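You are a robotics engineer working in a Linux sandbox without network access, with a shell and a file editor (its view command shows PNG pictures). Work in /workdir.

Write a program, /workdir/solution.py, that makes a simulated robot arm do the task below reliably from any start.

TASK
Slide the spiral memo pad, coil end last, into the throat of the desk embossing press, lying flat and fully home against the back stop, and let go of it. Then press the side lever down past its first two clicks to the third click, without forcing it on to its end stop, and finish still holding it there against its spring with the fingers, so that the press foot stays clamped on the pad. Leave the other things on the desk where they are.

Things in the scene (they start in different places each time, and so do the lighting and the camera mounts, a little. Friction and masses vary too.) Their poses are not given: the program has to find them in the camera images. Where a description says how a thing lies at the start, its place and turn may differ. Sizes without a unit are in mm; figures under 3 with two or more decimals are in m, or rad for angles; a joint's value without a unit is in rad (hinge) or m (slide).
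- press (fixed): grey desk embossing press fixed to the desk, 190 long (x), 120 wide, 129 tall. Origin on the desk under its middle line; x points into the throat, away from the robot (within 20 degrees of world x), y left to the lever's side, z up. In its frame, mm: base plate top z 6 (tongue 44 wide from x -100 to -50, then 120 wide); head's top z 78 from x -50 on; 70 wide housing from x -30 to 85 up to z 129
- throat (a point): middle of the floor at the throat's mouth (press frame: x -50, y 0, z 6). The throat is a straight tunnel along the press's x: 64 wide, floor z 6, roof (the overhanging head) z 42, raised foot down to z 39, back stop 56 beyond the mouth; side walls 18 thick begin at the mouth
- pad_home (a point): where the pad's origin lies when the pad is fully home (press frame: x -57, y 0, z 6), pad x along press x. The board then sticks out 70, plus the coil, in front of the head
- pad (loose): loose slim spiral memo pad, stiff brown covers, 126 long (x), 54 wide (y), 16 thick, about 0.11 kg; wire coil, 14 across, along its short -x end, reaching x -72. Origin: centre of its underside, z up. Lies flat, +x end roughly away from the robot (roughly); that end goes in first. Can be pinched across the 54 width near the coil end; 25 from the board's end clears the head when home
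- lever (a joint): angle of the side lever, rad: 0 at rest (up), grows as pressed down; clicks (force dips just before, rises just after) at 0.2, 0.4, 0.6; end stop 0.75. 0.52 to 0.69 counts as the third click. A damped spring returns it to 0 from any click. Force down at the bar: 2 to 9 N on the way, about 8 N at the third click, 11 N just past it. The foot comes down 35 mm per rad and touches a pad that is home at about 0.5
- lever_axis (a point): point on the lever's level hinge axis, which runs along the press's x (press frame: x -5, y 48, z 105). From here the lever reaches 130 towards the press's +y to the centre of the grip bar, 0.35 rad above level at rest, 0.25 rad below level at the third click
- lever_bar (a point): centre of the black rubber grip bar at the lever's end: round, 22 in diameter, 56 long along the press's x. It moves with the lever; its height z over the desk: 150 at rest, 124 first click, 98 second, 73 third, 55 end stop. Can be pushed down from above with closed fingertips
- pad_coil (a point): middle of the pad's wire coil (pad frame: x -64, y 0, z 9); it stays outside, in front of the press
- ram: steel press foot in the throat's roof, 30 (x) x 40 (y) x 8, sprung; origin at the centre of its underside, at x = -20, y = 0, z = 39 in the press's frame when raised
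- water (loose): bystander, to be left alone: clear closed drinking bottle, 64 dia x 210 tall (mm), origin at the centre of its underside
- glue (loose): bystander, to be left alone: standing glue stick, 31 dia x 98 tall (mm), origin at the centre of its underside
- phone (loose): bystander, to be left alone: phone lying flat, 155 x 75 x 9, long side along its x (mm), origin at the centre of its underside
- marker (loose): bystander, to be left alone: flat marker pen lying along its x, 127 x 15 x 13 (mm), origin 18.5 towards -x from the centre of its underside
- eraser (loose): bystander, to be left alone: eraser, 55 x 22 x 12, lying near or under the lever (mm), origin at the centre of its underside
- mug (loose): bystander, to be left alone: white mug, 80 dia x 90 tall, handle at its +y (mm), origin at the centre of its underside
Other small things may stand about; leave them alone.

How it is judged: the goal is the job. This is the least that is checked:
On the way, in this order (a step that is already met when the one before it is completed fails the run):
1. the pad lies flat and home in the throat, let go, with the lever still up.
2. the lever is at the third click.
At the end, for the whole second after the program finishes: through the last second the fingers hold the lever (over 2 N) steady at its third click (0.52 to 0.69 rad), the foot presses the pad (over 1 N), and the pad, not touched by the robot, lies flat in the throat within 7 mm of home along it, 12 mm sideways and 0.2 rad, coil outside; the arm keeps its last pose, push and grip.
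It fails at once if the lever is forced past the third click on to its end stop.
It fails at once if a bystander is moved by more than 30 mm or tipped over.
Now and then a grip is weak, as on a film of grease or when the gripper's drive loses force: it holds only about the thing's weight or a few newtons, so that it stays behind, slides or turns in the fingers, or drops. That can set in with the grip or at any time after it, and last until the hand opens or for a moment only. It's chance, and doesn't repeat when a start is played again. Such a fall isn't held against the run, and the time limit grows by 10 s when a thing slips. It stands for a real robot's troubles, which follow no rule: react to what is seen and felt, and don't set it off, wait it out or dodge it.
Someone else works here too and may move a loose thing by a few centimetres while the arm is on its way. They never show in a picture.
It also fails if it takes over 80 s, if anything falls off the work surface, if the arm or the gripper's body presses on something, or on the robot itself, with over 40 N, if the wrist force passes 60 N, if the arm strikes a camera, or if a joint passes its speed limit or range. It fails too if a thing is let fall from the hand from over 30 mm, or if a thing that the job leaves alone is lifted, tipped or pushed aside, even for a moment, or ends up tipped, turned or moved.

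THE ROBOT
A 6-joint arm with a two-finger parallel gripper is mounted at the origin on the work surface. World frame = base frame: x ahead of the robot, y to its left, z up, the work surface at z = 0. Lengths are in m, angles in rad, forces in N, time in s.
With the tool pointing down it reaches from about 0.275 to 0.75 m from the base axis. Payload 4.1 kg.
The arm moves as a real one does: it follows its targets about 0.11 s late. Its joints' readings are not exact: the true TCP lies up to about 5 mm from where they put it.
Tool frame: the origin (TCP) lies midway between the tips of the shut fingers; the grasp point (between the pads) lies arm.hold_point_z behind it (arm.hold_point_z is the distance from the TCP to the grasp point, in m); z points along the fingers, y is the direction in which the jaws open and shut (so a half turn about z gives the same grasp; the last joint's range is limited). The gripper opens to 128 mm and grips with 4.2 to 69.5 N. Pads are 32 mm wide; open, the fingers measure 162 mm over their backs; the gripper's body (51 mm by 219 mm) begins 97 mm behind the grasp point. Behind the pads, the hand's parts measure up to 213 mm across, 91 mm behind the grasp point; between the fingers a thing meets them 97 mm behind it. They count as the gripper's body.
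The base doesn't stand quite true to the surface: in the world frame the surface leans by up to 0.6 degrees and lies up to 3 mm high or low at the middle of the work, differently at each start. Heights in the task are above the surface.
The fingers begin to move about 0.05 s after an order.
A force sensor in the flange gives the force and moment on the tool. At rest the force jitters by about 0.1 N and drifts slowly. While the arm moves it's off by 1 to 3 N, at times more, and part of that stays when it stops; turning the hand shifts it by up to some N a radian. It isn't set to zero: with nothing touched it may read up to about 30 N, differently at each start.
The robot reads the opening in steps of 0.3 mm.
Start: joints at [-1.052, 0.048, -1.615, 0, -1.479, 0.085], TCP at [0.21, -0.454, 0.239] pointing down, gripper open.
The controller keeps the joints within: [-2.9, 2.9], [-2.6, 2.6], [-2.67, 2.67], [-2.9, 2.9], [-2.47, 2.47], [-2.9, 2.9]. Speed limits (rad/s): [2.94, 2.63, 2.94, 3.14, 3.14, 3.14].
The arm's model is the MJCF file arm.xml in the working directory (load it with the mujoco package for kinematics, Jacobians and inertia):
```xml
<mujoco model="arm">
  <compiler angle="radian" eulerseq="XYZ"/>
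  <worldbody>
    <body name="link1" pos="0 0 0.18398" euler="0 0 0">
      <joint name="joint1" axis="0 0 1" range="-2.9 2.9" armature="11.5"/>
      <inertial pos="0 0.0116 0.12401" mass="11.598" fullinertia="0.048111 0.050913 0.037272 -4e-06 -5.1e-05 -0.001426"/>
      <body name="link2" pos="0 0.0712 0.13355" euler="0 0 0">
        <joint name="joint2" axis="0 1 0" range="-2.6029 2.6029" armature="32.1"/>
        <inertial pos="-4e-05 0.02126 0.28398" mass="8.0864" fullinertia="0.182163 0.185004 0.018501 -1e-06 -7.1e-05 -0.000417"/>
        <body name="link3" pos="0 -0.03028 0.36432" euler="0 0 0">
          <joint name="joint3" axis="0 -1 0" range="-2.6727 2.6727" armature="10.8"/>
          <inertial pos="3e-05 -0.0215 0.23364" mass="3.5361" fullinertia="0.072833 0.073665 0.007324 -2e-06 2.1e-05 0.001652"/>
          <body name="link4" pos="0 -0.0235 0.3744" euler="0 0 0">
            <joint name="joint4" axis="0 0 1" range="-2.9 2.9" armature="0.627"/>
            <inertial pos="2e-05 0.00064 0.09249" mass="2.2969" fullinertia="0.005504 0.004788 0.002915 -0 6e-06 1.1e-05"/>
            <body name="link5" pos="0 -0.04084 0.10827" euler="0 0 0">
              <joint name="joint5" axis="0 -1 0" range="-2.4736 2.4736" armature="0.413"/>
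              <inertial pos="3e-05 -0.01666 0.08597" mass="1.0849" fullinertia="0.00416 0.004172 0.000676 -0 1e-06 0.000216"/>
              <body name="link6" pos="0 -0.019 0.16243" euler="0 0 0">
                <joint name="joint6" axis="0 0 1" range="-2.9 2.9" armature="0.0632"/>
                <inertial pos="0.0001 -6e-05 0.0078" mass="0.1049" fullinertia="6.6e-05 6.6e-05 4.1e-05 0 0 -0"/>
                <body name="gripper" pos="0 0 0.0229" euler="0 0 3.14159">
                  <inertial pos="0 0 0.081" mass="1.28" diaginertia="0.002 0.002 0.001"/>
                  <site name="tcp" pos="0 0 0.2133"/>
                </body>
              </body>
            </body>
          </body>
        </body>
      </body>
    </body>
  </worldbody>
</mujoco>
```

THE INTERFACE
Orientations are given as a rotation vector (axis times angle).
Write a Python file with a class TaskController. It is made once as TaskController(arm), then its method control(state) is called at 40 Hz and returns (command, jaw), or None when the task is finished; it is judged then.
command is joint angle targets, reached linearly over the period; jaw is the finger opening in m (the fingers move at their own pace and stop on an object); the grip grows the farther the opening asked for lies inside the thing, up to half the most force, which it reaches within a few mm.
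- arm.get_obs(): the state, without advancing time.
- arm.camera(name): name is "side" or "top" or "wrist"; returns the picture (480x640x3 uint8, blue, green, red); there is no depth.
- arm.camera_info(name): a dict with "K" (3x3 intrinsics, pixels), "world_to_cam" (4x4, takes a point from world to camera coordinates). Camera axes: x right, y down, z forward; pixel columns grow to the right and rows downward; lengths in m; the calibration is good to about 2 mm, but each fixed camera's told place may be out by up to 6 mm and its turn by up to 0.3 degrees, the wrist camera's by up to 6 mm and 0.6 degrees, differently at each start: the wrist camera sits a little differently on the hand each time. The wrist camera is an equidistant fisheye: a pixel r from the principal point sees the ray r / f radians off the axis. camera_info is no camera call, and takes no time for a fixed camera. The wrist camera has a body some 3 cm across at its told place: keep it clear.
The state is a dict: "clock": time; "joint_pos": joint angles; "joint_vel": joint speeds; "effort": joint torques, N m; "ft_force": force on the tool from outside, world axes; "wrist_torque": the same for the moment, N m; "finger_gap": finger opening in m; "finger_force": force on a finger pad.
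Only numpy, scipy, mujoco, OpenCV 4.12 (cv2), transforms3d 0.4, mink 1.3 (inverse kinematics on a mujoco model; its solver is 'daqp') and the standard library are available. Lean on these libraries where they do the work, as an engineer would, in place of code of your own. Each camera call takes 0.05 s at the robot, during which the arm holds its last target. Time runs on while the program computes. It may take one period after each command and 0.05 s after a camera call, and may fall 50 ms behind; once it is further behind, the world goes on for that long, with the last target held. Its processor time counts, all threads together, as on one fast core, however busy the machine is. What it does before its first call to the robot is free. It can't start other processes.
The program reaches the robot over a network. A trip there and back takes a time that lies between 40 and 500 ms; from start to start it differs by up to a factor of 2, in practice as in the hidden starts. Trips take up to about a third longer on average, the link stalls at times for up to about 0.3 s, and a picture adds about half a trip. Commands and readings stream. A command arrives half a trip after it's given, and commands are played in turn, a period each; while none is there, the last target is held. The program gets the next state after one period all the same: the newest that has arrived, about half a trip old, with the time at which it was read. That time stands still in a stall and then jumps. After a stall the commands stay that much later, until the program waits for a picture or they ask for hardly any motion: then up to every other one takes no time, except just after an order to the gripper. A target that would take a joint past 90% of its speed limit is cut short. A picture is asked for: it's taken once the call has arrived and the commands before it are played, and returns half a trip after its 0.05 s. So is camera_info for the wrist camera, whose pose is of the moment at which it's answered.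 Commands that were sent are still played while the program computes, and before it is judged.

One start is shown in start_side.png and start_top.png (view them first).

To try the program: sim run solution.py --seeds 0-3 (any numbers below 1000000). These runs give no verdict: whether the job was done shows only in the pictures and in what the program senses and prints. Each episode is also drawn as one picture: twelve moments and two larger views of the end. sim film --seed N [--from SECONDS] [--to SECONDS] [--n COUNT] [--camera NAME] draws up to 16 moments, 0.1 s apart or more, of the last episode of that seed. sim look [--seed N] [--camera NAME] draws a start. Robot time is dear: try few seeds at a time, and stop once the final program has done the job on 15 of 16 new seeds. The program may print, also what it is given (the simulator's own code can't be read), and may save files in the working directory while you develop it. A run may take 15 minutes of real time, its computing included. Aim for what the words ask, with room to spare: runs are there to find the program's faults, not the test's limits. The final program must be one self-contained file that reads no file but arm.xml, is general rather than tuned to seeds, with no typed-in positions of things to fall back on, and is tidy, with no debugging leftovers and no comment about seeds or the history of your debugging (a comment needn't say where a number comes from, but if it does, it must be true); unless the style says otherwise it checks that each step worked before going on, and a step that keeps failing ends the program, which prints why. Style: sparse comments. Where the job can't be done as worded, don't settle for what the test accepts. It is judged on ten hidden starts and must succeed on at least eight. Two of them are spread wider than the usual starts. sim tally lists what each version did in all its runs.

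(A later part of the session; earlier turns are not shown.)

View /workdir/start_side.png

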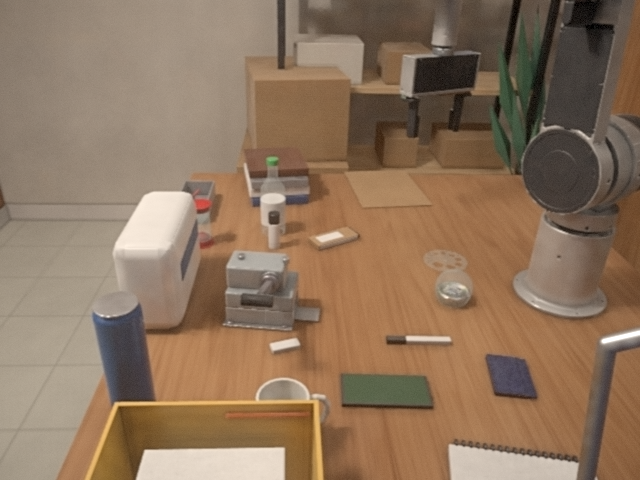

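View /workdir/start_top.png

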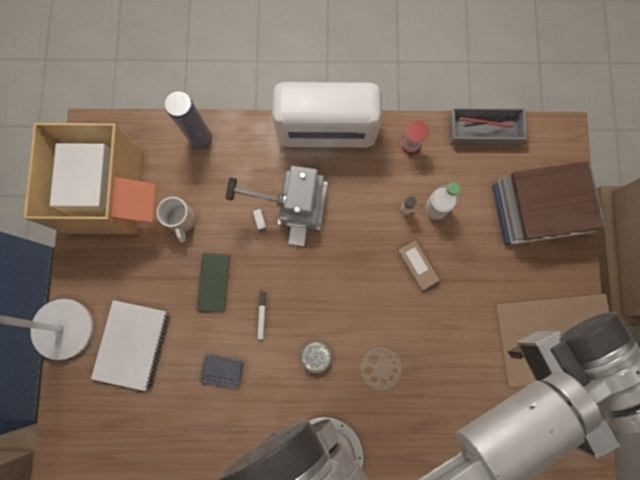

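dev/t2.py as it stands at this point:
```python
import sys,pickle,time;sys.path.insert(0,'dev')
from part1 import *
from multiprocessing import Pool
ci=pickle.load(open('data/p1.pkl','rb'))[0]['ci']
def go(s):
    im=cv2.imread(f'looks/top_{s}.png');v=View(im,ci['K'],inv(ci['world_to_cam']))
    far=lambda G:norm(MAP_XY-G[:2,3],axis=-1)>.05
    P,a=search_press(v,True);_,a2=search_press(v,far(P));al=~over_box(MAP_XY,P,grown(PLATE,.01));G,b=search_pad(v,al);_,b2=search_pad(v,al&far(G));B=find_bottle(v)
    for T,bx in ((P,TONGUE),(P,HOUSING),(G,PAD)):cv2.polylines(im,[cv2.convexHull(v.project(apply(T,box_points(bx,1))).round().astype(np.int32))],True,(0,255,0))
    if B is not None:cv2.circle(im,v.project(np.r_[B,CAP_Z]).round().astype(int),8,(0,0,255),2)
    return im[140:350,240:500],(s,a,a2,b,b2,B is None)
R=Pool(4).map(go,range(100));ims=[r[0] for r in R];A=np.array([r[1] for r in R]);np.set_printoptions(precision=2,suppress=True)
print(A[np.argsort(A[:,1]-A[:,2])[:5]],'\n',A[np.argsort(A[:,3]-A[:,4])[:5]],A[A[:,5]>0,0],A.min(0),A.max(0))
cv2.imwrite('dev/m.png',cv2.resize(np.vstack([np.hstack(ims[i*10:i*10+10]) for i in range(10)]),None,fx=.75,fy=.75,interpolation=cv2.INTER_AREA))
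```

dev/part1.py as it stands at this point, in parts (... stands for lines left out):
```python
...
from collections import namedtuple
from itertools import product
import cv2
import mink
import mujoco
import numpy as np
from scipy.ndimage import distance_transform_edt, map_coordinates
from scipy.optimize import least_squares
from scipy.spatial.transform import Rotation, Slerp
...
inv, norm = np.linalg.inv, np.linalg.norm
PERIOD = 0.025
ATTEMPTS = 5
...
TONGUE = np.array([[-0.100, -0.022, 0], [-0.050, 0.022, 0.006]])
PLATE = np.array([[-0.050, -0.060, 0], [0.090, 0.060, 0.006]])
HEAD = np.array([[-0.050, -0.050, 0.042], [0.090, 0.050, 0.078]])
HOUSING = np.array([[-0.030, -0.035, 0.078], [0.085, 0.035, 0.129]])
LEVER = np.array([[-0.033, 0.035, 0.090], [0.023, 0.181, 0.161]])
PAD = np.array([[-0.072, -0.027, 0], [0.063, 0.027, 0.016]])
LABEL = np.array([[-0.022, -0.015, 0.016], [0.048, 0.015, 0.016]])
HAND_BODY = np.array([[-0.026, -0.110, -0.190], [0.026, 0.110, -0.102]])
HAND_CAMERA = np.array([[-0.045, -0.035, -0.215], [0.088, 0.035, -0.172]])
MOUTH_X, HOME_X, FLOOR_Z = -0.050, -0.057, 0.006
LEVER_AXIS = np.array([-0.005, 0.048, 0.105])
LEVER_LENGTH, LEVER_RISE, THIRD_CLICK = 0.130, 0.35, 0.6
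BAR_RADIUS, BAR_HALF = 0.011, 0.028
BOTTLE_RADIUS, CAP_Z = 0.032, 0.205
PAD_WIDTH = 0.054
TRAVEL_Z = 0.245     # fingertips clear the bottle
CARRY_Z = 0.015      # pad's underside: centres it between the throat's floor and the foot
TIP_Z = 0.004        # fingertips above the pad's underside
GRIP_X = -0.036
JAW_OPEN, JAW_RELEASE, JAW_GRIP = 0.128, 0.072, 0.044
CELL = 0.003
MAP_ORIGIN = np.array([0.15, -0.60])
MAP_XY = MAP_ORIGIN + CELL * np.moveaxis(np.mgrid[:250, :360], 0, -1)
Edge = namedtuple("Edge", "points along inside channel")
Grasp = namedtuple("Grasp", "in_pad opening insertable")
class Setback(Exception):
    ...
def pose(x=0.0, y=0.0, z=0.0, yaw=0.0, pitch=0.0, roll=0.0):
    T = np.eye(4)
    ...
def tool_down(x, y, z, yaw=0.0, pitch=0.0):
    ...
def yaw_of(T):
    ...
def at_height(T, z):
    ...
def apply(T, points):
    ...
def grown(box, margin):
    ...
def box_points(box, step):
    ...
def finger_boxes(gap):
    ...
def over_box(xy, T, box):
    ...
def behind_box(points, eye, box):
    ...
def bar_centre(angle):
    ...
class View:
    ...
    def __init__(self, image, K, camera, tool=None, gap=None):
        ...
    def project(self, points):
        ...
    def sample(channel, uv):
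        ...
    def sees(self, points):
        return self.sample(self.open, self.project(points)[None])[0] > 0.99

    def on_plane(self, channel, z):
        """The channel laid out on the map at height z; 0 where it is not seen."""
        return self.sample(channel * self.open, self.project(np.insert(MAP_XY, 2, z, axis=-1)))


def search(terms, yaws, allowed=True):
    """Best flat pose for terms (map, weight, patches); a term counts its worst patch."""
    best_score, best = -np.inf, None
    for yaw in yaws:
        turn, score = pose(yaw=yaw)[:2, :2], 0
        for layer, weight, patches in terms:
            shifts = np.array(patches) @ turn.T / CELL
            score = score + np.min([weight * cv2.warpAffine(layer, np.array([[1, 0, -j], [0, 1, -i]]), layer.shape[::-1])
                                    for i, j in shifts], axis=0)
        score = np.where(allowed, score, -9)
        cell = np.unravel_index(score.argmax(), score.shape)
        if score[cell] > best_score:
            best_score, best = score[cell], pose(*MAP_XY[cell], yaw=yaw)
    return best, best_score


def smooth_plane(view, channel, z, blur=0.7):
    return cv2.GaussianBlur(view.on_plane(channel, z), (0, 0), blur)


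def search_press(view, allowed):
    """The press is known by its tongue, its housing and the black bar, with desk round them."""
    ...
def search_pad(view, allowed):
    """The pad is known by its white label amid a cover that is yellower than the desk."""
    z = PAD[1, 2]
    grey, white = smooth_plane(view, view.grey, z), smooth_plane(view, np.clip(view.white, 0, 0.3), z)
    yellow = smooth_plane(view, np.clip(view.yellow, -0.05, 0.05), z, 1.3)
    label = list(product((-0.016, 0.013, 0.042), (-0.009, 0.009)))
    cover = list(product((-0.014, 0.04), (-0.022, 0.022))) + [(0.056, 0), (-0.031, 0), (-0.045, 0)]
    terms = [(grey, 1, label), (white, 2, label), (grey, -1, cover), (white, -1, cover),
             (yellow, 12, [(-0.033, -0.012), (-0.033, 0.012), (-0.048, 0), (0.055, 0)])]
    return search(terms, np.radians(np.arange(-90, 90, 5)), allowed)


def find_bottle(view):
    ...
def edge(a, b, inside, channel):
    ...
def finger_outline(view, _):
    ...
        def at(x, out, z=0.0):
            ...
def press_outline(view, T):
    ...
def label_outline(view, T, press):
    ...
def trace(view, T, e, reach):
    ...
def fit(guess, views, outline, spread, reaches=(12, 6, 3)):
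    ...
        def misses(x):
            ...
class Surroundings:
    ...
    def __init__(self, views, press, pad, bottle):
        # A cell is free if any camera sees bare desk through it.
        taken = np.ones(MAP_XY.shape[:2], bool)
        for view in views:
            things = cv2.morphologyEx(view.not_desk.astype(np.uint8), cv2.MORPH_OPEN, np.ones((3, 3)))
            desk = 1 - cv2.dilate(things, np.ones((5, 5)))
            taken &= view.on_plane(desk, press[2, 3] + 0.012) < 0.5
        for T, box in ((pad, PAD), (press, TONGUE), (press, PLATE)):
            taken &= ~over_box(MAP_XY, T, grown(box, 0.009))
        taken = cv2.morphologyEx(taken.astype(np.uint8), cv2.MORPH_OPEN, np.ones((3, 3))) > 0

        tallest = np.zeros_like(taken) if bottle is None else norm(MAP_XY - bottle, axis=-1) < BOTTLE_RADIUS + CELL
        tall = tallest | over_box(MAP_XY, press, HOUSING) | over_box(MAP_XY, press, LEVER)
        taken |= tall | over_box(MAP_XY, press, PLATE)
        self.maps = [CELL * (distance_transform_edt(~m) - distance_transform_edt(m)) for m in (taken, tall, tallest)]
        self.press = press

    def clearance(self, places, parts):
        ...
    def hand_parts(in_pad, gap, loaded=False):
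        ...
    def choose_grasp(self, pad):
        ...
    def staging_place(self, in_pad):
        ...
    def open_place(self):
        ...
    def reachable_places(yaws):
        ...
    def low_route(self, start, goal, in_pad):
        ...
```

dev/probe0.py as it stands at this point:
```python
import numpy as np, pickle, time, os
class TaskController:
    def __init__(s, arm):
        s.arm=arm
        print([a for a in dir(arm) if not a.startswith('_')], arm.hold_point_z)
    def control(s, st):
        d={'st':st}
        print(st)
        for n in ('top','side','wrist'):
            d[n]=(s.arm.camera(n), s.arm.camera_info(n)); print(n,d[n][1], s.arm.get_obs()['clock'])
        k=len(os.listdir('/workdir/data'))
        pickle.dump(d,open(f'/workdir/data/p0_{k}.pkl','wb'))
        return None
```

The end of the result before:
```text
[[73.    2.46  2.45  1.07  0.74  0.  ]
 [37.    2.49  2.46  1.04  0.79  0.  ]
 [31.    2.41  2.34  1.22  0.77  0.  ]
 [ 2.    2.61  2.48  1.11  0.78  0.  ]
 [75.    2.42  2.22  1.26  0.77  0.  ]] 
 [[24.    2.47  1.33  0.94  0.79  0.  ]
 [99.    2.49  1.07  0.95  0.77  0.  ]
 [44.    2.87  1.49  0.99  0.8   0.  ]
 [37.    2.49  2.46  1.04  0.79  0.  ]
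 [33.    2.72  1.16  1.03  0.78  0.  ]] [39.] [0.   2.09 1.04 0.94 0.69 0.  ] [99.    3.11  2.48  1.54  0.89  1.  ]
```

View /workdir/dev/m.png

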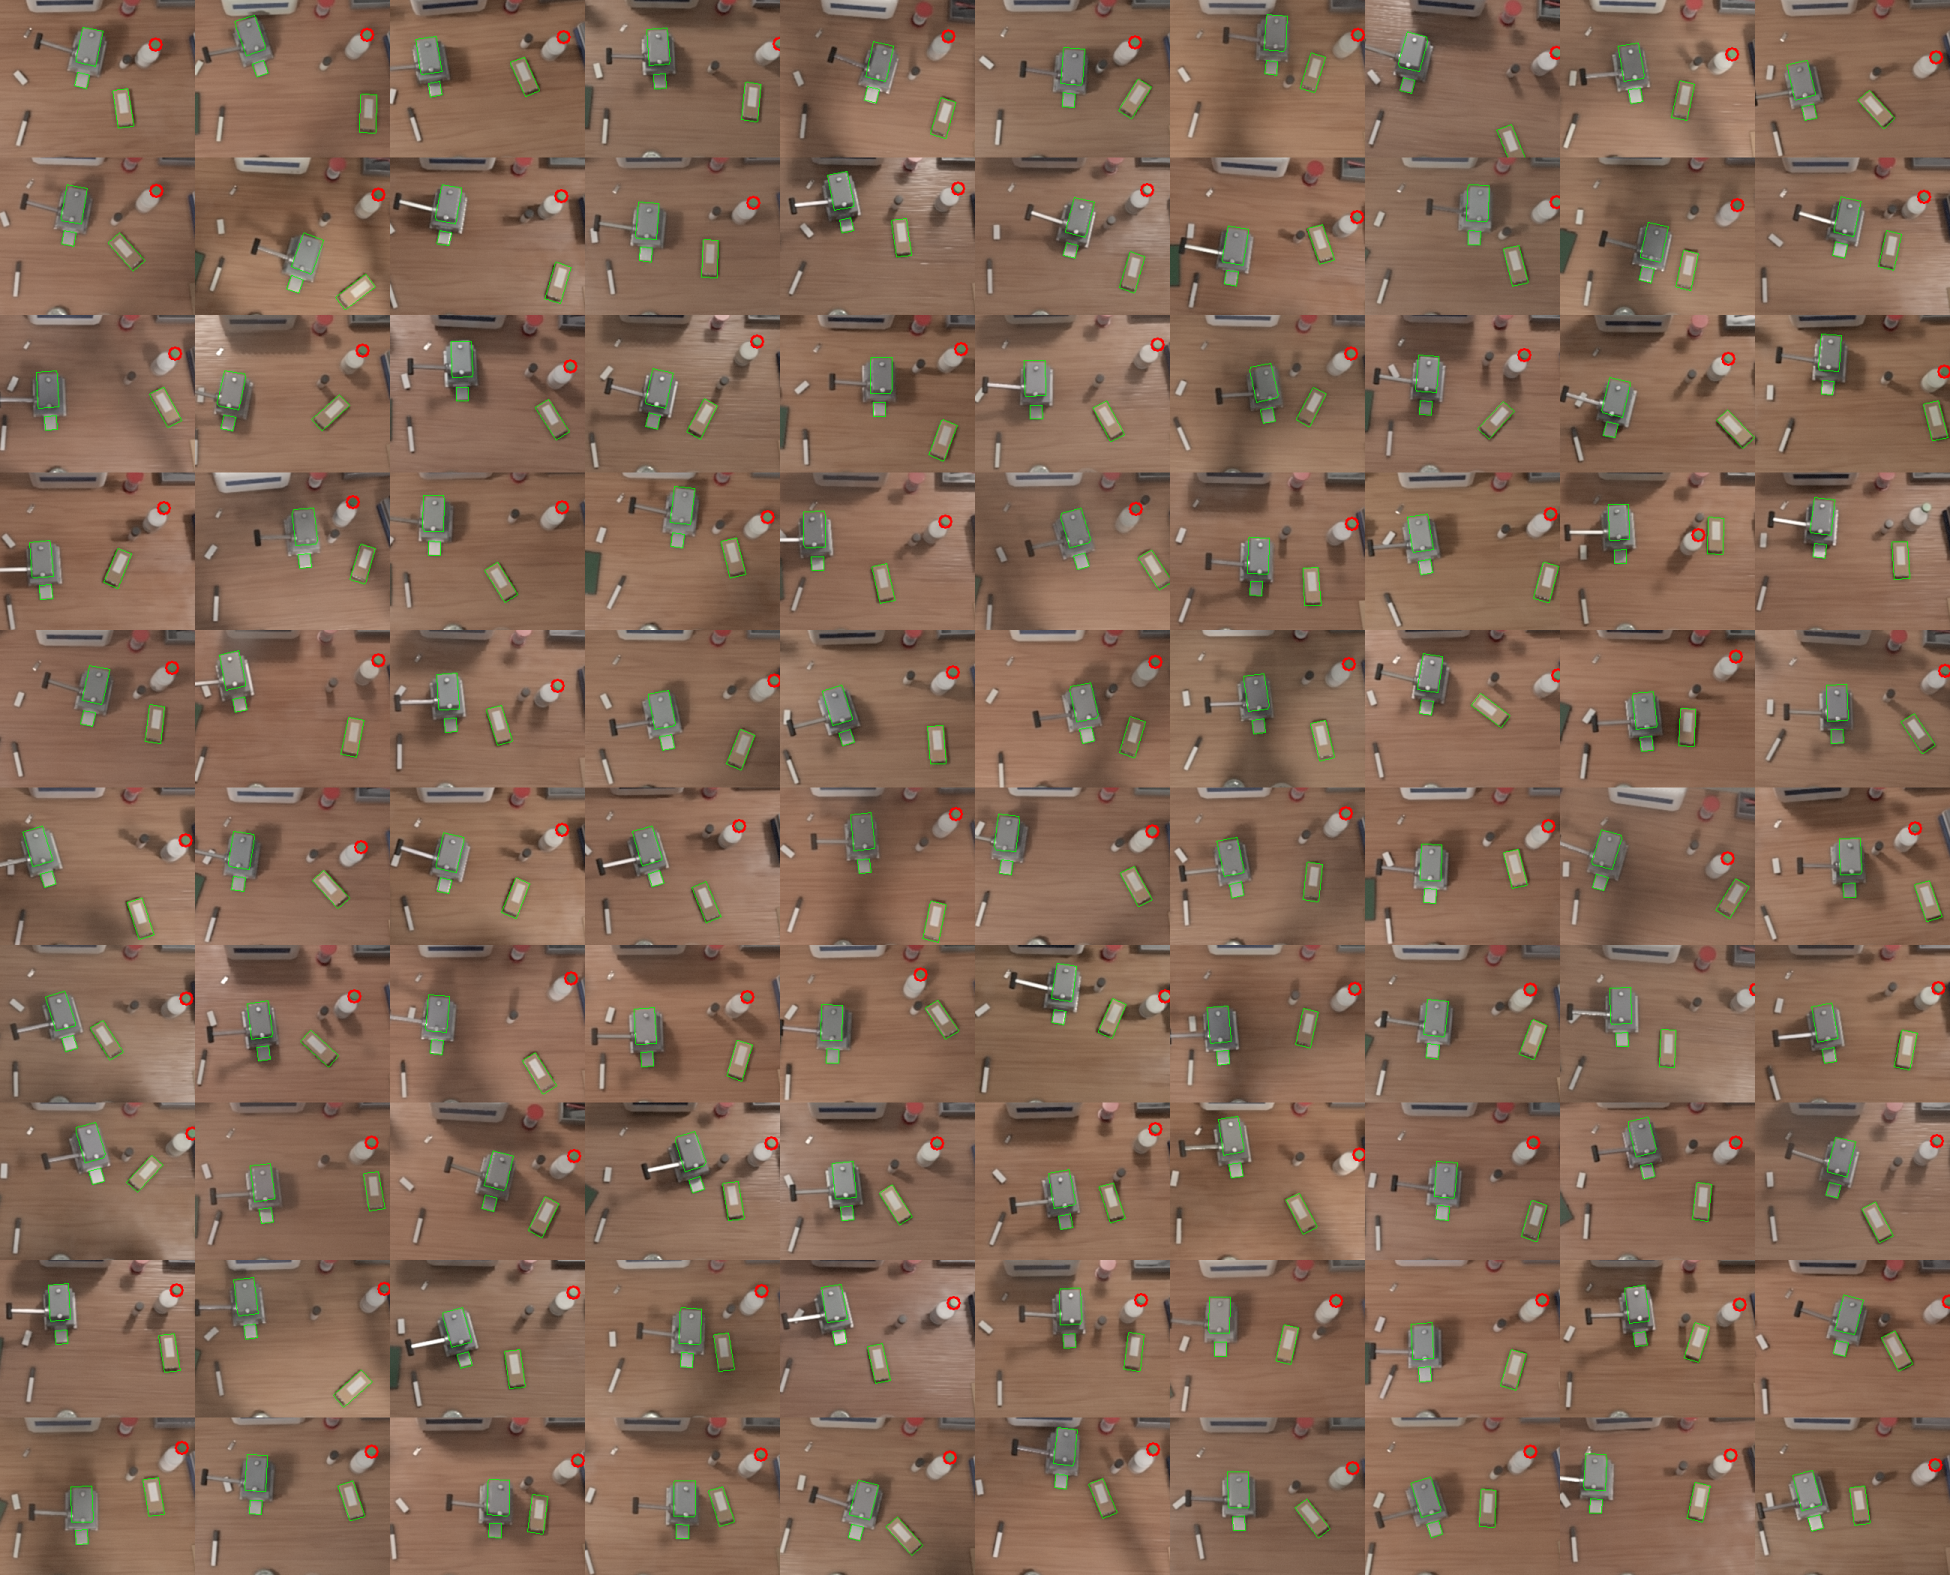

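```bash
cd /workdir; python - <<'E'
s=open('dev/part1.py').read()
a=s.index('def search(');b=s.index('def smooth_plane')
s=s[:a]+'''def shifted(layer, offset):
    i, j = offset / CELL
    return cv2.warpAffine(layer, np.array([[1, 0, -j], [0, 1, -i]]), layer.shape[::-1], borderMode=cv2.BORDER_REPLICATE)


def search(terms, yaws, allowed):
    """Best flat pose for terms (map, weight, patches); a term counts its worst patch."""
    best_score, best = -np.inf, None
    for yaw in yaws:
        turn = pose(yaw=yaw)[:2, :2]
        score = sum(np.min([weight * shifted(layer, turn @ patch) for patch in patches], axis=0)
                    for layer, weight, patches in terms)
        score = np.where(allowed, score, -9)
        cell = np.unravel_index(score.argmax(), score.shape)
        if score[cell] > best_score:
            best_score, best = score[cell], pose(*MAP_XY[cell], yaw=yaw)
    return best, best_score


def near(T, radius):
    return norm(MAP_XY - T[:2, 3], axis=-1) < radius


'''+s[b:]
s=s.replace("(yellow, 12,","(yellow, 8,")
s=s.replace('''        tallest = np.zeros_like(taken) if bottle is None else norm(MAP_XY - bottle, axis=-1) < BOTTLE_RADIUS + CELL
''','''        if bottle is None:  # anything wide enough might be it
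            tallest = cv2.morphologyEx(taken.astype(np.uint8), cv2.MORPH_OPEN,
                                       cv2.getStructuringElement(cv2.MORPH_ELLIPSE, (17, 17))) > 0
        else:
            tallest = near(pose(*bottle), BOTTLE_RADIUS + CELL)
''')
open('dev/part1.py','w').write(s)
E
cat > dev/part2.py <<'E'


# ---------------------------------------------------------------- robot

class Robot:
    """Motion and sensing. Methods that take time are generators, yielding once a period."""

    def __init__(self, arm):
        self.arm = arm
        self.kinematics = mink.Configuration(mujoco.MjModel.from_xml_path("arm.xml"))
        self.reach = mink.FrameTask("tcp", "site", 1.0, 0.3)
        self.state = arm.get_obs()
        self.joints, self.jaw = self.state["joint_pos"].copy(), JAW_OPEN
        self.target = self.tool()
        info = {name: arm.camera_info(name) for name in ("top", "side", "wrist")}
        self.K = {name: np.array(i["K"]) for name, i in info.items()}
        self.mount = {name: inv(i["world_to_cam"]) for name, i in info.items()}
        self.mount["wrist"] = inv(self.target) @ self.mount["wrist"]

    def tool(self):
        self.kinematics.update(self.state["joint_pos"])
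        return self.kinematics.get_transform_frame_to_world("tcp", "site").as_matrix()

    def aim(self, target):
        self.kinematics.update(self.joints)
        self.reach.set_target(mink.SE3.from_matrix(target))
        for _ in range(2):
            self.kinematics.integrate_inplace(mink.solve_ik(self.kinematics, [self.reach], 1.0, "daqp", 1e-6), 1.0)
        self.joints, self.target = self.kinematics.q.copy(), target

    def wait(self, seconds):
        for _ in range(round(seconds / PERIOD)):
            yield

    def settle(self):
        yield from self.wait(0.15)
        for _ in range(40):
            if norm(self.tool()[:3, 3] - self.target[:3, 3]) < 0.002 and norm(self.state["joint_vel"]) < 0.012:
                return
            yield

    def mean_force(self, seconds=0.15):
        readings = []
        for _ in self.wait(seconds):
            yield
            readings.append(self.state["ft_force"])
        return np.mean(readings, axis=0)

    def move(self, goal, speed=0.25, watch=None):
        start, force = self.target, self.state["ft_force"]
        ends = Rotation.from_matrix([start[:3, :3], goal[:3, :3]])
        distance, turn = norm(goal[:3, 3] - start[:3, 3]), (ends[0].inv() * ends[1]).magnitude()
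        duration = max(distance / speed, 2 * np.sqrt(distance), turn / 0.9, 0.2)
        between = Slerp([0, 1], ends)
        for u in ease(duration):
            target = pose(*(start[:3, 3] + u * (goal[:3, 3] - start[:3, 3])))
            target[:3, :3] = between(u).as_matrix()
            self.aim(target)
            yield
            if norm(self.state["ft_force"] - force) > 16:
                self.aim(self.tool())
                raise Setback("the hand met something on its way")
            if watch:
                watch()

    def touch(self, direction, travel):
        """Creep along until something pushes back, then unload. Returns whether it did."""
        yield from self.settle()
        force = yield from self.mean_force()
        step, clock, stale = 0.0035 * PERIOD, None, 0
        while travel > 0:
            if (force - self.state["ft_force"]) @ direction > 3.5:
                lead = (self.target[:3, 3] - self.tool()[:3, 3]) @ direction
                self.aim(pose(*(-(lead + 0.0002) * direction)) @ self.target)
                return True
            stale = stale + 1 if self.state["clock"] == clock else 0
            clock = self.state["clock"]
            if stale < 2:  # stand still while the link stalls
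                self.aim(pose(*(step * direction)) @ self.target)
                travel -= step
            yield
        return False

    def set_jaw(self, opening):
        travel, self.jaw, start = abs(self.state["finger_gap"] - opening), opening, self.state["clock"]
        while self.state["clock"] < start + 0.6 + travel / 0.15 and abs(self.state["finger_gap"] - opening) > 0.001:
            yield

    def view(self, name):
        image = self.arm.camera(name)
        self.state = self.arm.get_obs()
        if name != "wrist":
            return View(image, self.K[name], self.mount[name])
        tool = self.tool()
        return View(image, self.K[name], tool @ self.mount[name], tool, self.state["finger_gap"])

    def look(self):
        yield from self.settle()
        return self.view("wrist")

    def travel(self, goal):
        """Go up over everything on the desk, across, and down to the goal."""
        for target in (at_height(self.target, TRAVEL_Z), at_height(goal, TRAVEL_Z), goal):
            if norm(target - self.target) > 0.01:
                yield from self.move(target)


def ease(duration):
    u = np.linspace(0, 1, int(duration / PERIOD) + 2)[1:]
    return np.minimum(u ** 3 * (10 - 15 * u + 6 * u ** 2), 1)


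def level(T):
    return pose(*T[:3, 3], yaw_of(T))


def pad_shift(a, b):
    corners = box_points(PAD, 1)
    return norm(apply(a, corners) - apply(b, corners), axis=1).max()


# ---------------------------------------------------------------- the job

class TaskController:
    def __init__(self, arm):
        self.robot = Robot(arm)
        self.press = self.pad = self.bottle = None
        self.held = None  # the pad in the tool's frame, as seen when the fingers closed
        self.steps = self.job()

    def control(self, state):
        self.robot.state = state
        try:
            next(self.steps)
        except StopIteration:
            return None
        except Setback as reason:
            print(f"Gave up: {reason}")
            return None
        return self.robot.joints, self.robot.jaw

    def job(self):
        yield from self.retry(self.locate_press)
        yield from self.retry(self.load_pad, recover=self.let_go)
        yield from self.retry(self.press_lever)
        print("Done: the pad is home and the lever is held at its third click")

    def retry(self, step, recover=None):
        for attempt in range(1, ATTEMPTS + 1):
            try:
                return (yield from step())
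            except Setback as reason:
                print(f"{self.robot.state['clock']:.1f} s, {step.__name__}, try {attempt}: {reason}")
                if recover:
                    yield from recover()
                if attempt == ATTEMPTS:
                    raise

    def calibrate_wrist(self, view):
        """Correct the wrist camera's mount so that it sees the fingertips where they are."""
        tool, support = fit(view.tool, [view], finger_outline, (0.004, 0.004, 0.004, 0.005, 0.001, 0.001), (20, 10, 5, 3))
        if support.mean() < 0.7:
            raise Setback("the fingertips do not show clearly in the wrist picture")
        self.robot.mount["wrist"] = inv(view.to_camera @ tool)
        return View(view.image, view.K, view.tool @ self.robot.mount["wrist"], view.tool, view.gap)

    def locate_press(self):
        robot = self.robot
        top = robot.view("top")
        if self.press is None:
            self.press, _ = search_press(top, True)
            self.pad, _ = search_pad(top, ~over_box(MAP_XY, self.press, PLATE))
            self.bottle = find_bottle(top)
        yield from robot.travel(self.press @ tool_down(-0.085, 0.06, TRAVEL_Z))
        above = self.calibrate_wrist((yield from robot.look()))
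        spread = (0.01, 0.01, 0.005, 0.05, 0.001, 0.001)
        press, support = fit(search_press(above, near(self.press, 0.06))[0], [above], press_outline, spread)
        if support.mean() < 0.6:
            raise Setback("the press does not show clearly in the wrist picture")
        self.press = level(press)
        yield from robot.travel(self.throat_viewpoint())
        front = yield from robot.look()
        press, support = fit(self.press, [above, front], press_outline, spread, (6, 3))
        if support.mean() < 0.6:
            raise Setback("two views of the press disagree")
        self.press = press

    def throat_viewpoint(self):
        low = self.press @ tool_down(-0.125, 0, 0.125)
        bottle_near = self.bottle is not None and over_box(self.bottle, low, grown(HAND_BODY, 0.04))
        return at_height(low, TRAVEL_Z) if bottle_near else low

    def fit_pad(self, view, guess, tilt=0.0):
        pad, support = fit(guess, [view], lambda v, T: label_outline(v, T, self.press),
                           (0.01, 0.01, 0.005, 0.1, tilt, tilt))
        return pad if support.min() > 0.6 and abs(pad[2, 3] - guess[2, 3]) < 0.02 else None

    def find_pad(self, view):
        """Look for the pad where it should be, then everywhere; update self.pad."""
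        def guesses():
            expected = at_height(level(self.pad), self.press[2, 3])
            yield expected
            found, _ = search_pad(view, True)
            if found[:3, 0] @ expected[:3, 0] < 0:
                found = found @ pose(2 * LABEL[:, 0].mean(), yaw=np.pi)
            yield at_height(found, self.press[2, 3])
            for back in np.arange(0.012, 0.08, 0.012):  # the head may hide part of the label
                yield expected @ pose(-back)

        for guess in guesses():
            pad = self.fit_pad(view, guess)
            if pad is not None:
                self.pad = pad
                return True
        return False

    def in_throat(self):
        nose = apply(inv(self.press) @ self.pad, (PAD[1, 0], 0, 0))
        return nose[0] > MOUTH_X - 0.008 and abs(nose[1]) < 0.02

    def load_pad(self):
        robot = self.robot
        around = yield from self.survey()
        grasp = around.choose_grasp(self.pad)
        yield from self.pick(grasp)
        if self.in_throat():
            yield from self.hold_at(pose(z=0.003) @ self.pad, grasp)
        elif grasp.insertable:
            yield from self.carry(around, around.staging_place(grasp.in_pad), grasp)
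        else:
            yield from self.carry(around, around.open_place(), grasp)
            raise Setback("the pad's coil end was hemmed in; setting it down in the open")
        yield from self.insert(grasp)
        yield from robot.set_jaw(JAW_RELEASE)
        self.held = None
        yield from self.check_home()

    def survey(self):
        robot = self.robot
        yield from robot.travel(at_height(level(self.pad) @ tool_down(-0.06, 0, 0), TRAVEL_Z))
        yield from robot.set_jaw(JAW_OPEN)
        views = [(yield from robot.look()), robot.view("top"), robot.view("side")]
        if not self.find_pad(views[0]):
            yield from robot.travel(at_height(self.press @ tool_down(-0.2, 0.3, 0), TRAVEL_Z))
            self.pad, _ = search_pad(robot.view("top"), ~near(self.pad, 0.03) & ~over_box(MAP_XY, self.press, PLATE))
            raise Setback("the pad is not to be seen under the hand")
        self.bottle = next((b for b in map(find_bottle, views[:2]) if b is not None), self.bottle)
        return Surroundings(views, self.press, self.pad, self.bottle)

    def pick(self, grasp):
        robot, planned = self.robot, self.pad
        hover = pose(z=0.028) @ planned @ grasp.in_pad
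        robot.jaw = grasp.opening
        yield from robot.travel(hover)
        view = yield from robot.look()
        if not self.find_pad(view) or pad_shift(at_height(self.pad, 0), at_height(planned, 0)) > 0.008:
            raise Setback("the pad has been moved")
        tilted = self.fit_pad(view, self.pad, tilt=0.05)
        if tilted is not None and abs(tilted[2, 0]) > 0.05:
            self.pad = pose(*tilted[:3, 3], yaw_of(tilted), -np.arcsin(tilted[2, 0]))
        yield from robot.move(self.pad @ grasp.in_pad, 0.03)
        yield from robot.set_jaw(JAW_GRIP)
        self.feel_grip()
        view = yield from robot.look()
        pad = self.fit_pad(view, self.pad, tilt=0.05)
        if pad is None or pad_shift(pad, self.pad) > 0.008:
            raise Setback("the pad sits badly in the fingers")
        self.held = inv(view.tool) @ pad

    def feel_grip(self):
        if abs(self.robot.state["finger_gap"] - PAD_WIDTH) > 0.005:
            raise Setback("the pad is not between the fingers")

    def follow_pad(self):
        self.pad = self.robot.tool() @ self.held
        self.feel_grip()

    def hold_at(self, place, grasp, speed=0.12):
        """Move the held pad to a place and see that it has not slipped."""
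        yield from self.robot.move(place @ grasp.in_pad, speed, self.follow_pad)
        view = yield from self.robot.look()
        self.pad = expected = view.tool @ self.held
        pad = self.fit_pad(view, expected, tilt=0.05)
        if pad is None or pad_shift(pad, expected) > 0.0035:
            raise Setback("the pad has slipped in the fingers")

    def carry(self, around, goal, grasp):
        start, z = np.array([*self.pad[:2, 3], yaw_of(self.pad)]), self.pad[2, 3] + CARRY_Z
        route = around.low_route(start, goal, grasp.in_pad)
        stops = [(start, TRAVEL_Z), (goal, TRAVEL_Z)] if route is None else [(via, z) for via in route[:-1]]
        for (x, y, yaw), z in [(start, z), *stops, (goal, self.press[2, 3] + CARRY_Z)]:
            yield from self.hold_at(pose(x, y, z, yaw), grasp)

    def insert(self, grasp):
        robot = self.robot
        forward, up = self.press[:3, 0], self.press[:3, 2]

        def to_go():
            return HOME_X - (inv(self.press) @ robot.target @ self.held)[0, 3]

        x = np.clip(HOME_X - to_go(), HOME_X - 0.036, HOME_X - 0.005)
        yield from self.hold_at(self.press @ pose(x, 0, CARRY_Z), grasp, 0.045)
        yield from robot.move(self.press @ pose(x, 0, FLOOR_Z + 0.0045) @ grasp.in_pad, 0.02, self.follow_pad)
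        if not (yield from robot.touch(-up, 0.010)):
            raise Setback("the throat's floor was not felt")
        yield from robot.move(pose(*(0.001 * up)) @ robot.target)
        yield from robot.move(pose(*((to_go() - 0.004) * forward)) @ robot.target, 0.03, self.follow_pad)
        yield from robot.touch(forward, 0.009)
        self.follow_pad()

    def check_home(self):
        robot = self.robot
        viewpoint = self.throat_viewpoint()
        yield from robot.move(viewpoint)
        if not self.find_pad((yield from robot.look())):
            raise Setback("the pad is not to be seen in the throat")
        off = inv(self.press @ pose(HOME_X, 0, FLOOR_Z)) @ self.pad
        if abs(off[0, 3]) > 0.003 or abs(off[1, 3]) > 0.008 or abs(off[2, 3]) > 0.008 or abs(yaw_of(off)) > 0.1:
            raise Setback(f"the pad lies {np.round(1000 * off[:3, 3], 1)} mm from home")

    def let_go(self):
        robot = self.robot
        if self.held is not None and robot.state["finger_gap"] > JAW_GRIP + 0.003:
            height = (robot.target @ self.held)[2, 3] - self.press[2, 3]
            if height > 2 * CARRY_Z:
                yield from robot.move(pose(z=CARRY_Z - height) @ robot.target, 0.08)
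            yield from robot.touch(np.array([0, 0, -1.0]), min(height, CARRY_Z))
        self.held = None
        yield from robot.set_jaw(max(robot.jaw, JAW_RELEASE))

    def over_bar(self, angle, above=0.0):
        """Shut fingertips on top of the bar, which rolls a little under them as it goes down."""
        return self.press @ tool_down(*(bar_centre(angle) + [0, BAR_RADIUS * (angle - 0.3), BAR_RADIUS + above]))

    def press_lever(self):
        robot = self.robot
        robot.jaw = 0.0
        yield from robot.travel(self.over_bar(0, 0.012))
        yield from robot.settle()
        rest = yield from robot.mean_force()
        yield from robot.move(self.over_bar(0), 0.03)
        for u in ease(4.0):
            robot.aim(self.over_bar(u * THIRD_CLICK))
            yield
            if robot.state["ft_force"][2] - rest[2] > 18:
                raise Setback("the lever resists too much")
        yield from robot.settle()
        push = (yield from robot.mean_force(0.4))[2] - rest[2]
        if not 4 < push < 16:
            raise Setback(f"the lever pushes back with {push:.1f} N at the third click")
E
cat > dev/wrap.py <<'E'

# ---- dev instrumentation
import pickle, os, sys
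np.set_printoptions(precision=2,suppress=True,linewidth=200)
def six(T):return np.r_[T[:3,3]*1000,Rotation.from_matrix(T[:3,:3]).as_euler('ZYX',degrees=True)].round(1)
_T=TaskController;LOG=dict(views=[],st=[],sur=[]);_view=Robot.view;_touch=Robot.touch;_fit=fit;_S=Surroundings;VERB=False
def view(s,n):
    v=_view(s,n);LOG['views'].append((s.state['clock'],n,(v.image,v.K,inv(v.to_camera),v.tool,v.gap)));return v
Robot.view=view
def touch(s,d,t):
    r=yield from _touch(s,d,t);c=LOG['c']
    print(' %.1f touch'%s.state['clock'],r,'tool',six(inv(c.press)@s.tool())[:3],'pad',None if c.held is None else six(inv(c.press)@s.tool()@c.held));return r
Robot.touch=touch
def fit(g,v,o,*a):
    T,sup=_fit(g,v,o,*a)
    if o is finger_outline:print(' cal',six(inv(g)@T),sup.mean().round(2))
    if o is press_outline:print(' press',six(T),sup.round(1))
    return T,sup
_ps=pad_shift;SH=[]
def pad_shift(a,b):
    r=_ps(a,b);SH.append(round(float(r)*1000,1));return r
class Surroundings(_S):
    def __init__(s,v,*a):
        super().__init__(v,*a);LOG['sur'].append(dict(maps=s.maps,a=a,iv=len(LOG['views'])))
    def choose_grasp(s,pad):
        g=super().choose_grasp(pad);print(' pad',six(pad),'grasp',six(g.in_pad),g[1:],'gap %.3f'%s.clearance((*pad[:2,3],yaw_of(pad)),s.hand_parts(g.in_pad,g.opening)));return g
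    def low_route(s,a,b,c):
        r=super().low_route(a,b,c);LOG['sur'][-1]['route']=(a,b,r);return r
class TaskController(_T):
    def check_home(s):
        try: yield from super().check_home()
        finally: print(' %.1f home'%s.robot.state['clock'],six(inv(s.press)@s.pad))
    def control(s,st):
        LOG['c']=s
        r=super().control(st)
        g=s.steps;names=[]
        while g is not None and hasattr(g,'gi_code'):names.append(g.gi_code.co_name);g=g.gi_yieldfrom
        LOG['st'].append((st,s.robot.target,names))
        if r is None:
            print(' shifts',SH);LOG.pop('c');LOG['press']=s.press
            f='/workdir/data/r%03d_%d.pkl'%(len(os.listdir('/workdir/data')),abs(LOG['st'][0][0]['ft_force'][0])*1e4);pickle.dump(LOG,open(f,'wb'));print(f)
        return r
E
cat > dev/build.sh <<'E'
cd /workdir; cat dev/part1.py dev/part2.py > solution.py; cat solution.py dev/wrap.py > dev/dbg.py
E
OPENBLAS_NUM_THREADS=1 python dev/t2.py; sh dev/build.sh; sim run dev/dbg.py --seeds 0-1
```

```text
[[31.    2.41  1.73  1.15  0.57  0.  ]
 [39.    2.32  1.56  1.03  0.55  1.  ]
 [11.    2.13  1.32  1.02  0.66  0.  ]
 [84.    2.25  1.43  1.35  0.54  0.  ]
 [34.    2.2   1.37  1.09  0.52  0.  ]] 
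 [[24.    2.47  1.16  0.9   0.59  0.  ]
 [57.    2.82  1.14  1.03  0.71  0.  ]
 [44.    2.87  1.25  0.94  0.6   0.  ]
 [ 1.    2.4   1.21  1.02  0.68  0.  ]
 [99.    2.49  1.1   0.92  0.57  0.  ]] [39.] [0.   2.09 0.95 0.9  0.49 0.  ] [99.    3.11  1.73  1.35  0.71  1.  ]
seed 0: ran (35.89 s, 1.43 s of it while the program computed)
  peaks (forces smoothed over 0.04 s; joint_speed as a share of its limit): {'wrist_N': 13.14, 'joint_speed': 0.45}
  printed:
     cal [-3.7  2.9 -2.  -0.4 -0.   0.1] 1.0
     press [639.8 -78.6  -1.2 -14.5   0.6  -0.2] [1.  1.  1.  1.  0.8 1.  1.  1.  1.  1.  1. ]
     press [640.8 -79.1   2.2 -14.6   0.    0.2] [1.  1.  1.  1.  0.8 1.  1.  0.9 1.  1.  1.  1.  1.  1.  1.  1. ]
     pad [ 464.5 -205.8    5.6    4.2    0.     0. ] grasp [-36.   0.   4.   0.   0. 180.] (0.1, True) gap 0.101
     21.2 touch True tool [-129.    -0.    11.4] pad [-92.7  -0.    7.3  -0.1  -0.5   0.1]
     24.3 touch True tool [-93.6  -0.1  12.4] pad [-57.4  -0.    8.2  -0.1  -0.4   0.1]
     26.4 home [-57.9   0.1   8.5  -0.1  -0.   -0.2]
    Done: the pad is home and the lever is held at its third click
     shifts [1.8, 0.9, 0.1, 0.4, 0.7, 1.3]
    /workdir/data/r002_34220.pkl
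seed 1: ran (38.82 s, 1.82 s of it while the program computed)
  peaks (forces smoothed over 0.04 s; joint_speed as a share of its limit): {'wrist_N': 12.78, 'joint_speed': 0.36}
  printed:
     cal [-2.8 -2.6 -1.3 -0.2 -0.   0.1] 1.0
     press [692.7  21.6  -3.3  14.8   0.6  -0.8] [1.  1.  1.  1.  0.8 1.  0.9 1.  1.  1.  1. ]
     press [693.3  22.3  -0.8  14.7   0.1  -0.1] [1.  1.  1.  1.  0.7 1.  0.9 1.  1.  1.  1.  1.  1.  1.  1.  1. ]
     pad [ 437.7 -382.5    0.6   -8.9    0.     0. ] grasp [-36.   0.   4.   0.   0. 180.] (0.1, True) gap 0.142
     24.5 touch True tool [-129.    -0.     9.5] pad [-93.1   0.1   5.5  -0.2   1.7  -0.4]
     27.4 touch True tool [-94.   -0.   10.5] pad [-58.1   0.1   6.5  -0.2   1.8  -0.4]
     29.4 home [-58.4  -0.2   4.    0.3  -0.1   0.1]
    Done: the pad is home and the lever is held at its third click
     shifts [1.1, 2.4, 0.2, 0.4, 0.3, 1.2]
    /workdir/data/r003_7225.pkl
seed 0 drawn, picture: /workdir/pics/film_4_0.png
seed 1 drawn, picture: /workdir/pics/film_4_1.png
2 run
```

View /workdir/pics/film_4_0.png

```bash
cd /workdir; cat > dev/show.py <<'E'
import sys,pickle,glob;sys.path.insert(0,'.')
from solution import *
rows=[]
for k in sys.argv[1:]:
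    L=pickle.load(open(glob.glob('data/r%03d_*'%int(k))[0] if k.isdigit() else k,'rb'));P=L['press']
    S=L['sur'][-1];m=np.dstack([(x<0)*255 for x in S['maps']]).astype(np.uint8)
    px=lambda p:((p[:,:2]-MAP_ORIGIN)/CELL)[:,::-1].round().astype(np.int32)
    if 'route' in S:
        a,b,r=S['route'];w=[a]+(r or [b])
        for p,q in zip(w,w[1:]):
            for x,y,t in np.linspace(p,q,5):cv2.polylines(m,[cv2.convexHull(px(apply(pose(x,y,0,t),box_points(PAD,1))))],True,(0,255,0) if r else (0,0,255))
    m=cv2.resize(m[::-1,::-1],(400,300));cv2.putText(m,k[-14:],(5,290),0,.5,(255,255,255))
    g=np.full((300,400,3),255,np.uint8);D=[s for s in L['st'] if 'press_lever' in s[2]]
    mo=mink.Configuration(mujoco.MjModel.from_xml_path('arm.xml'));f0=None
    for a in (0,.2,.4,.52,.6,.69):cv2.line(g,(int(40+a*500),0),(int(40+a*500),300),(200,200,200))
    for f in (0,5,10):cv2.line(g,(0,280-f*20),(400,280-f*20),(200,200,200))
    for st,T,n in D:
        if 'mean_force' in n and f0 is None:f0=st['ft_force'][2]
        if f0 is None:continue
        mo.update(st['joint_pos']);z=(inv(P)@mo.get_transform_frame_to_world('tcp','site').as_matrix())[2,3]
        a=.35-np.arcsin(np.clip((z-.116)/.13,-1,1));cv2.circle(g,(int(40+a*500),int(280-20*(st['ft_force'][2]-f0))),2,(0,0,200),-1)
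    W=[v[2][0] for v in L['views'] if v[1]=='wrist']
    rows.append(np.hstack([m,g]+[cv2.resize(i,(400,300),interpolation=cv2.INTER_AREA) for i in (W[0],L['views'][S['iv']-3][2][0],W[-1])]))
cv2.imwrite('dev/m.png',np.vstack(rows))
E
python dev/show.py 2 3
```

View /workdir/dev/m.png

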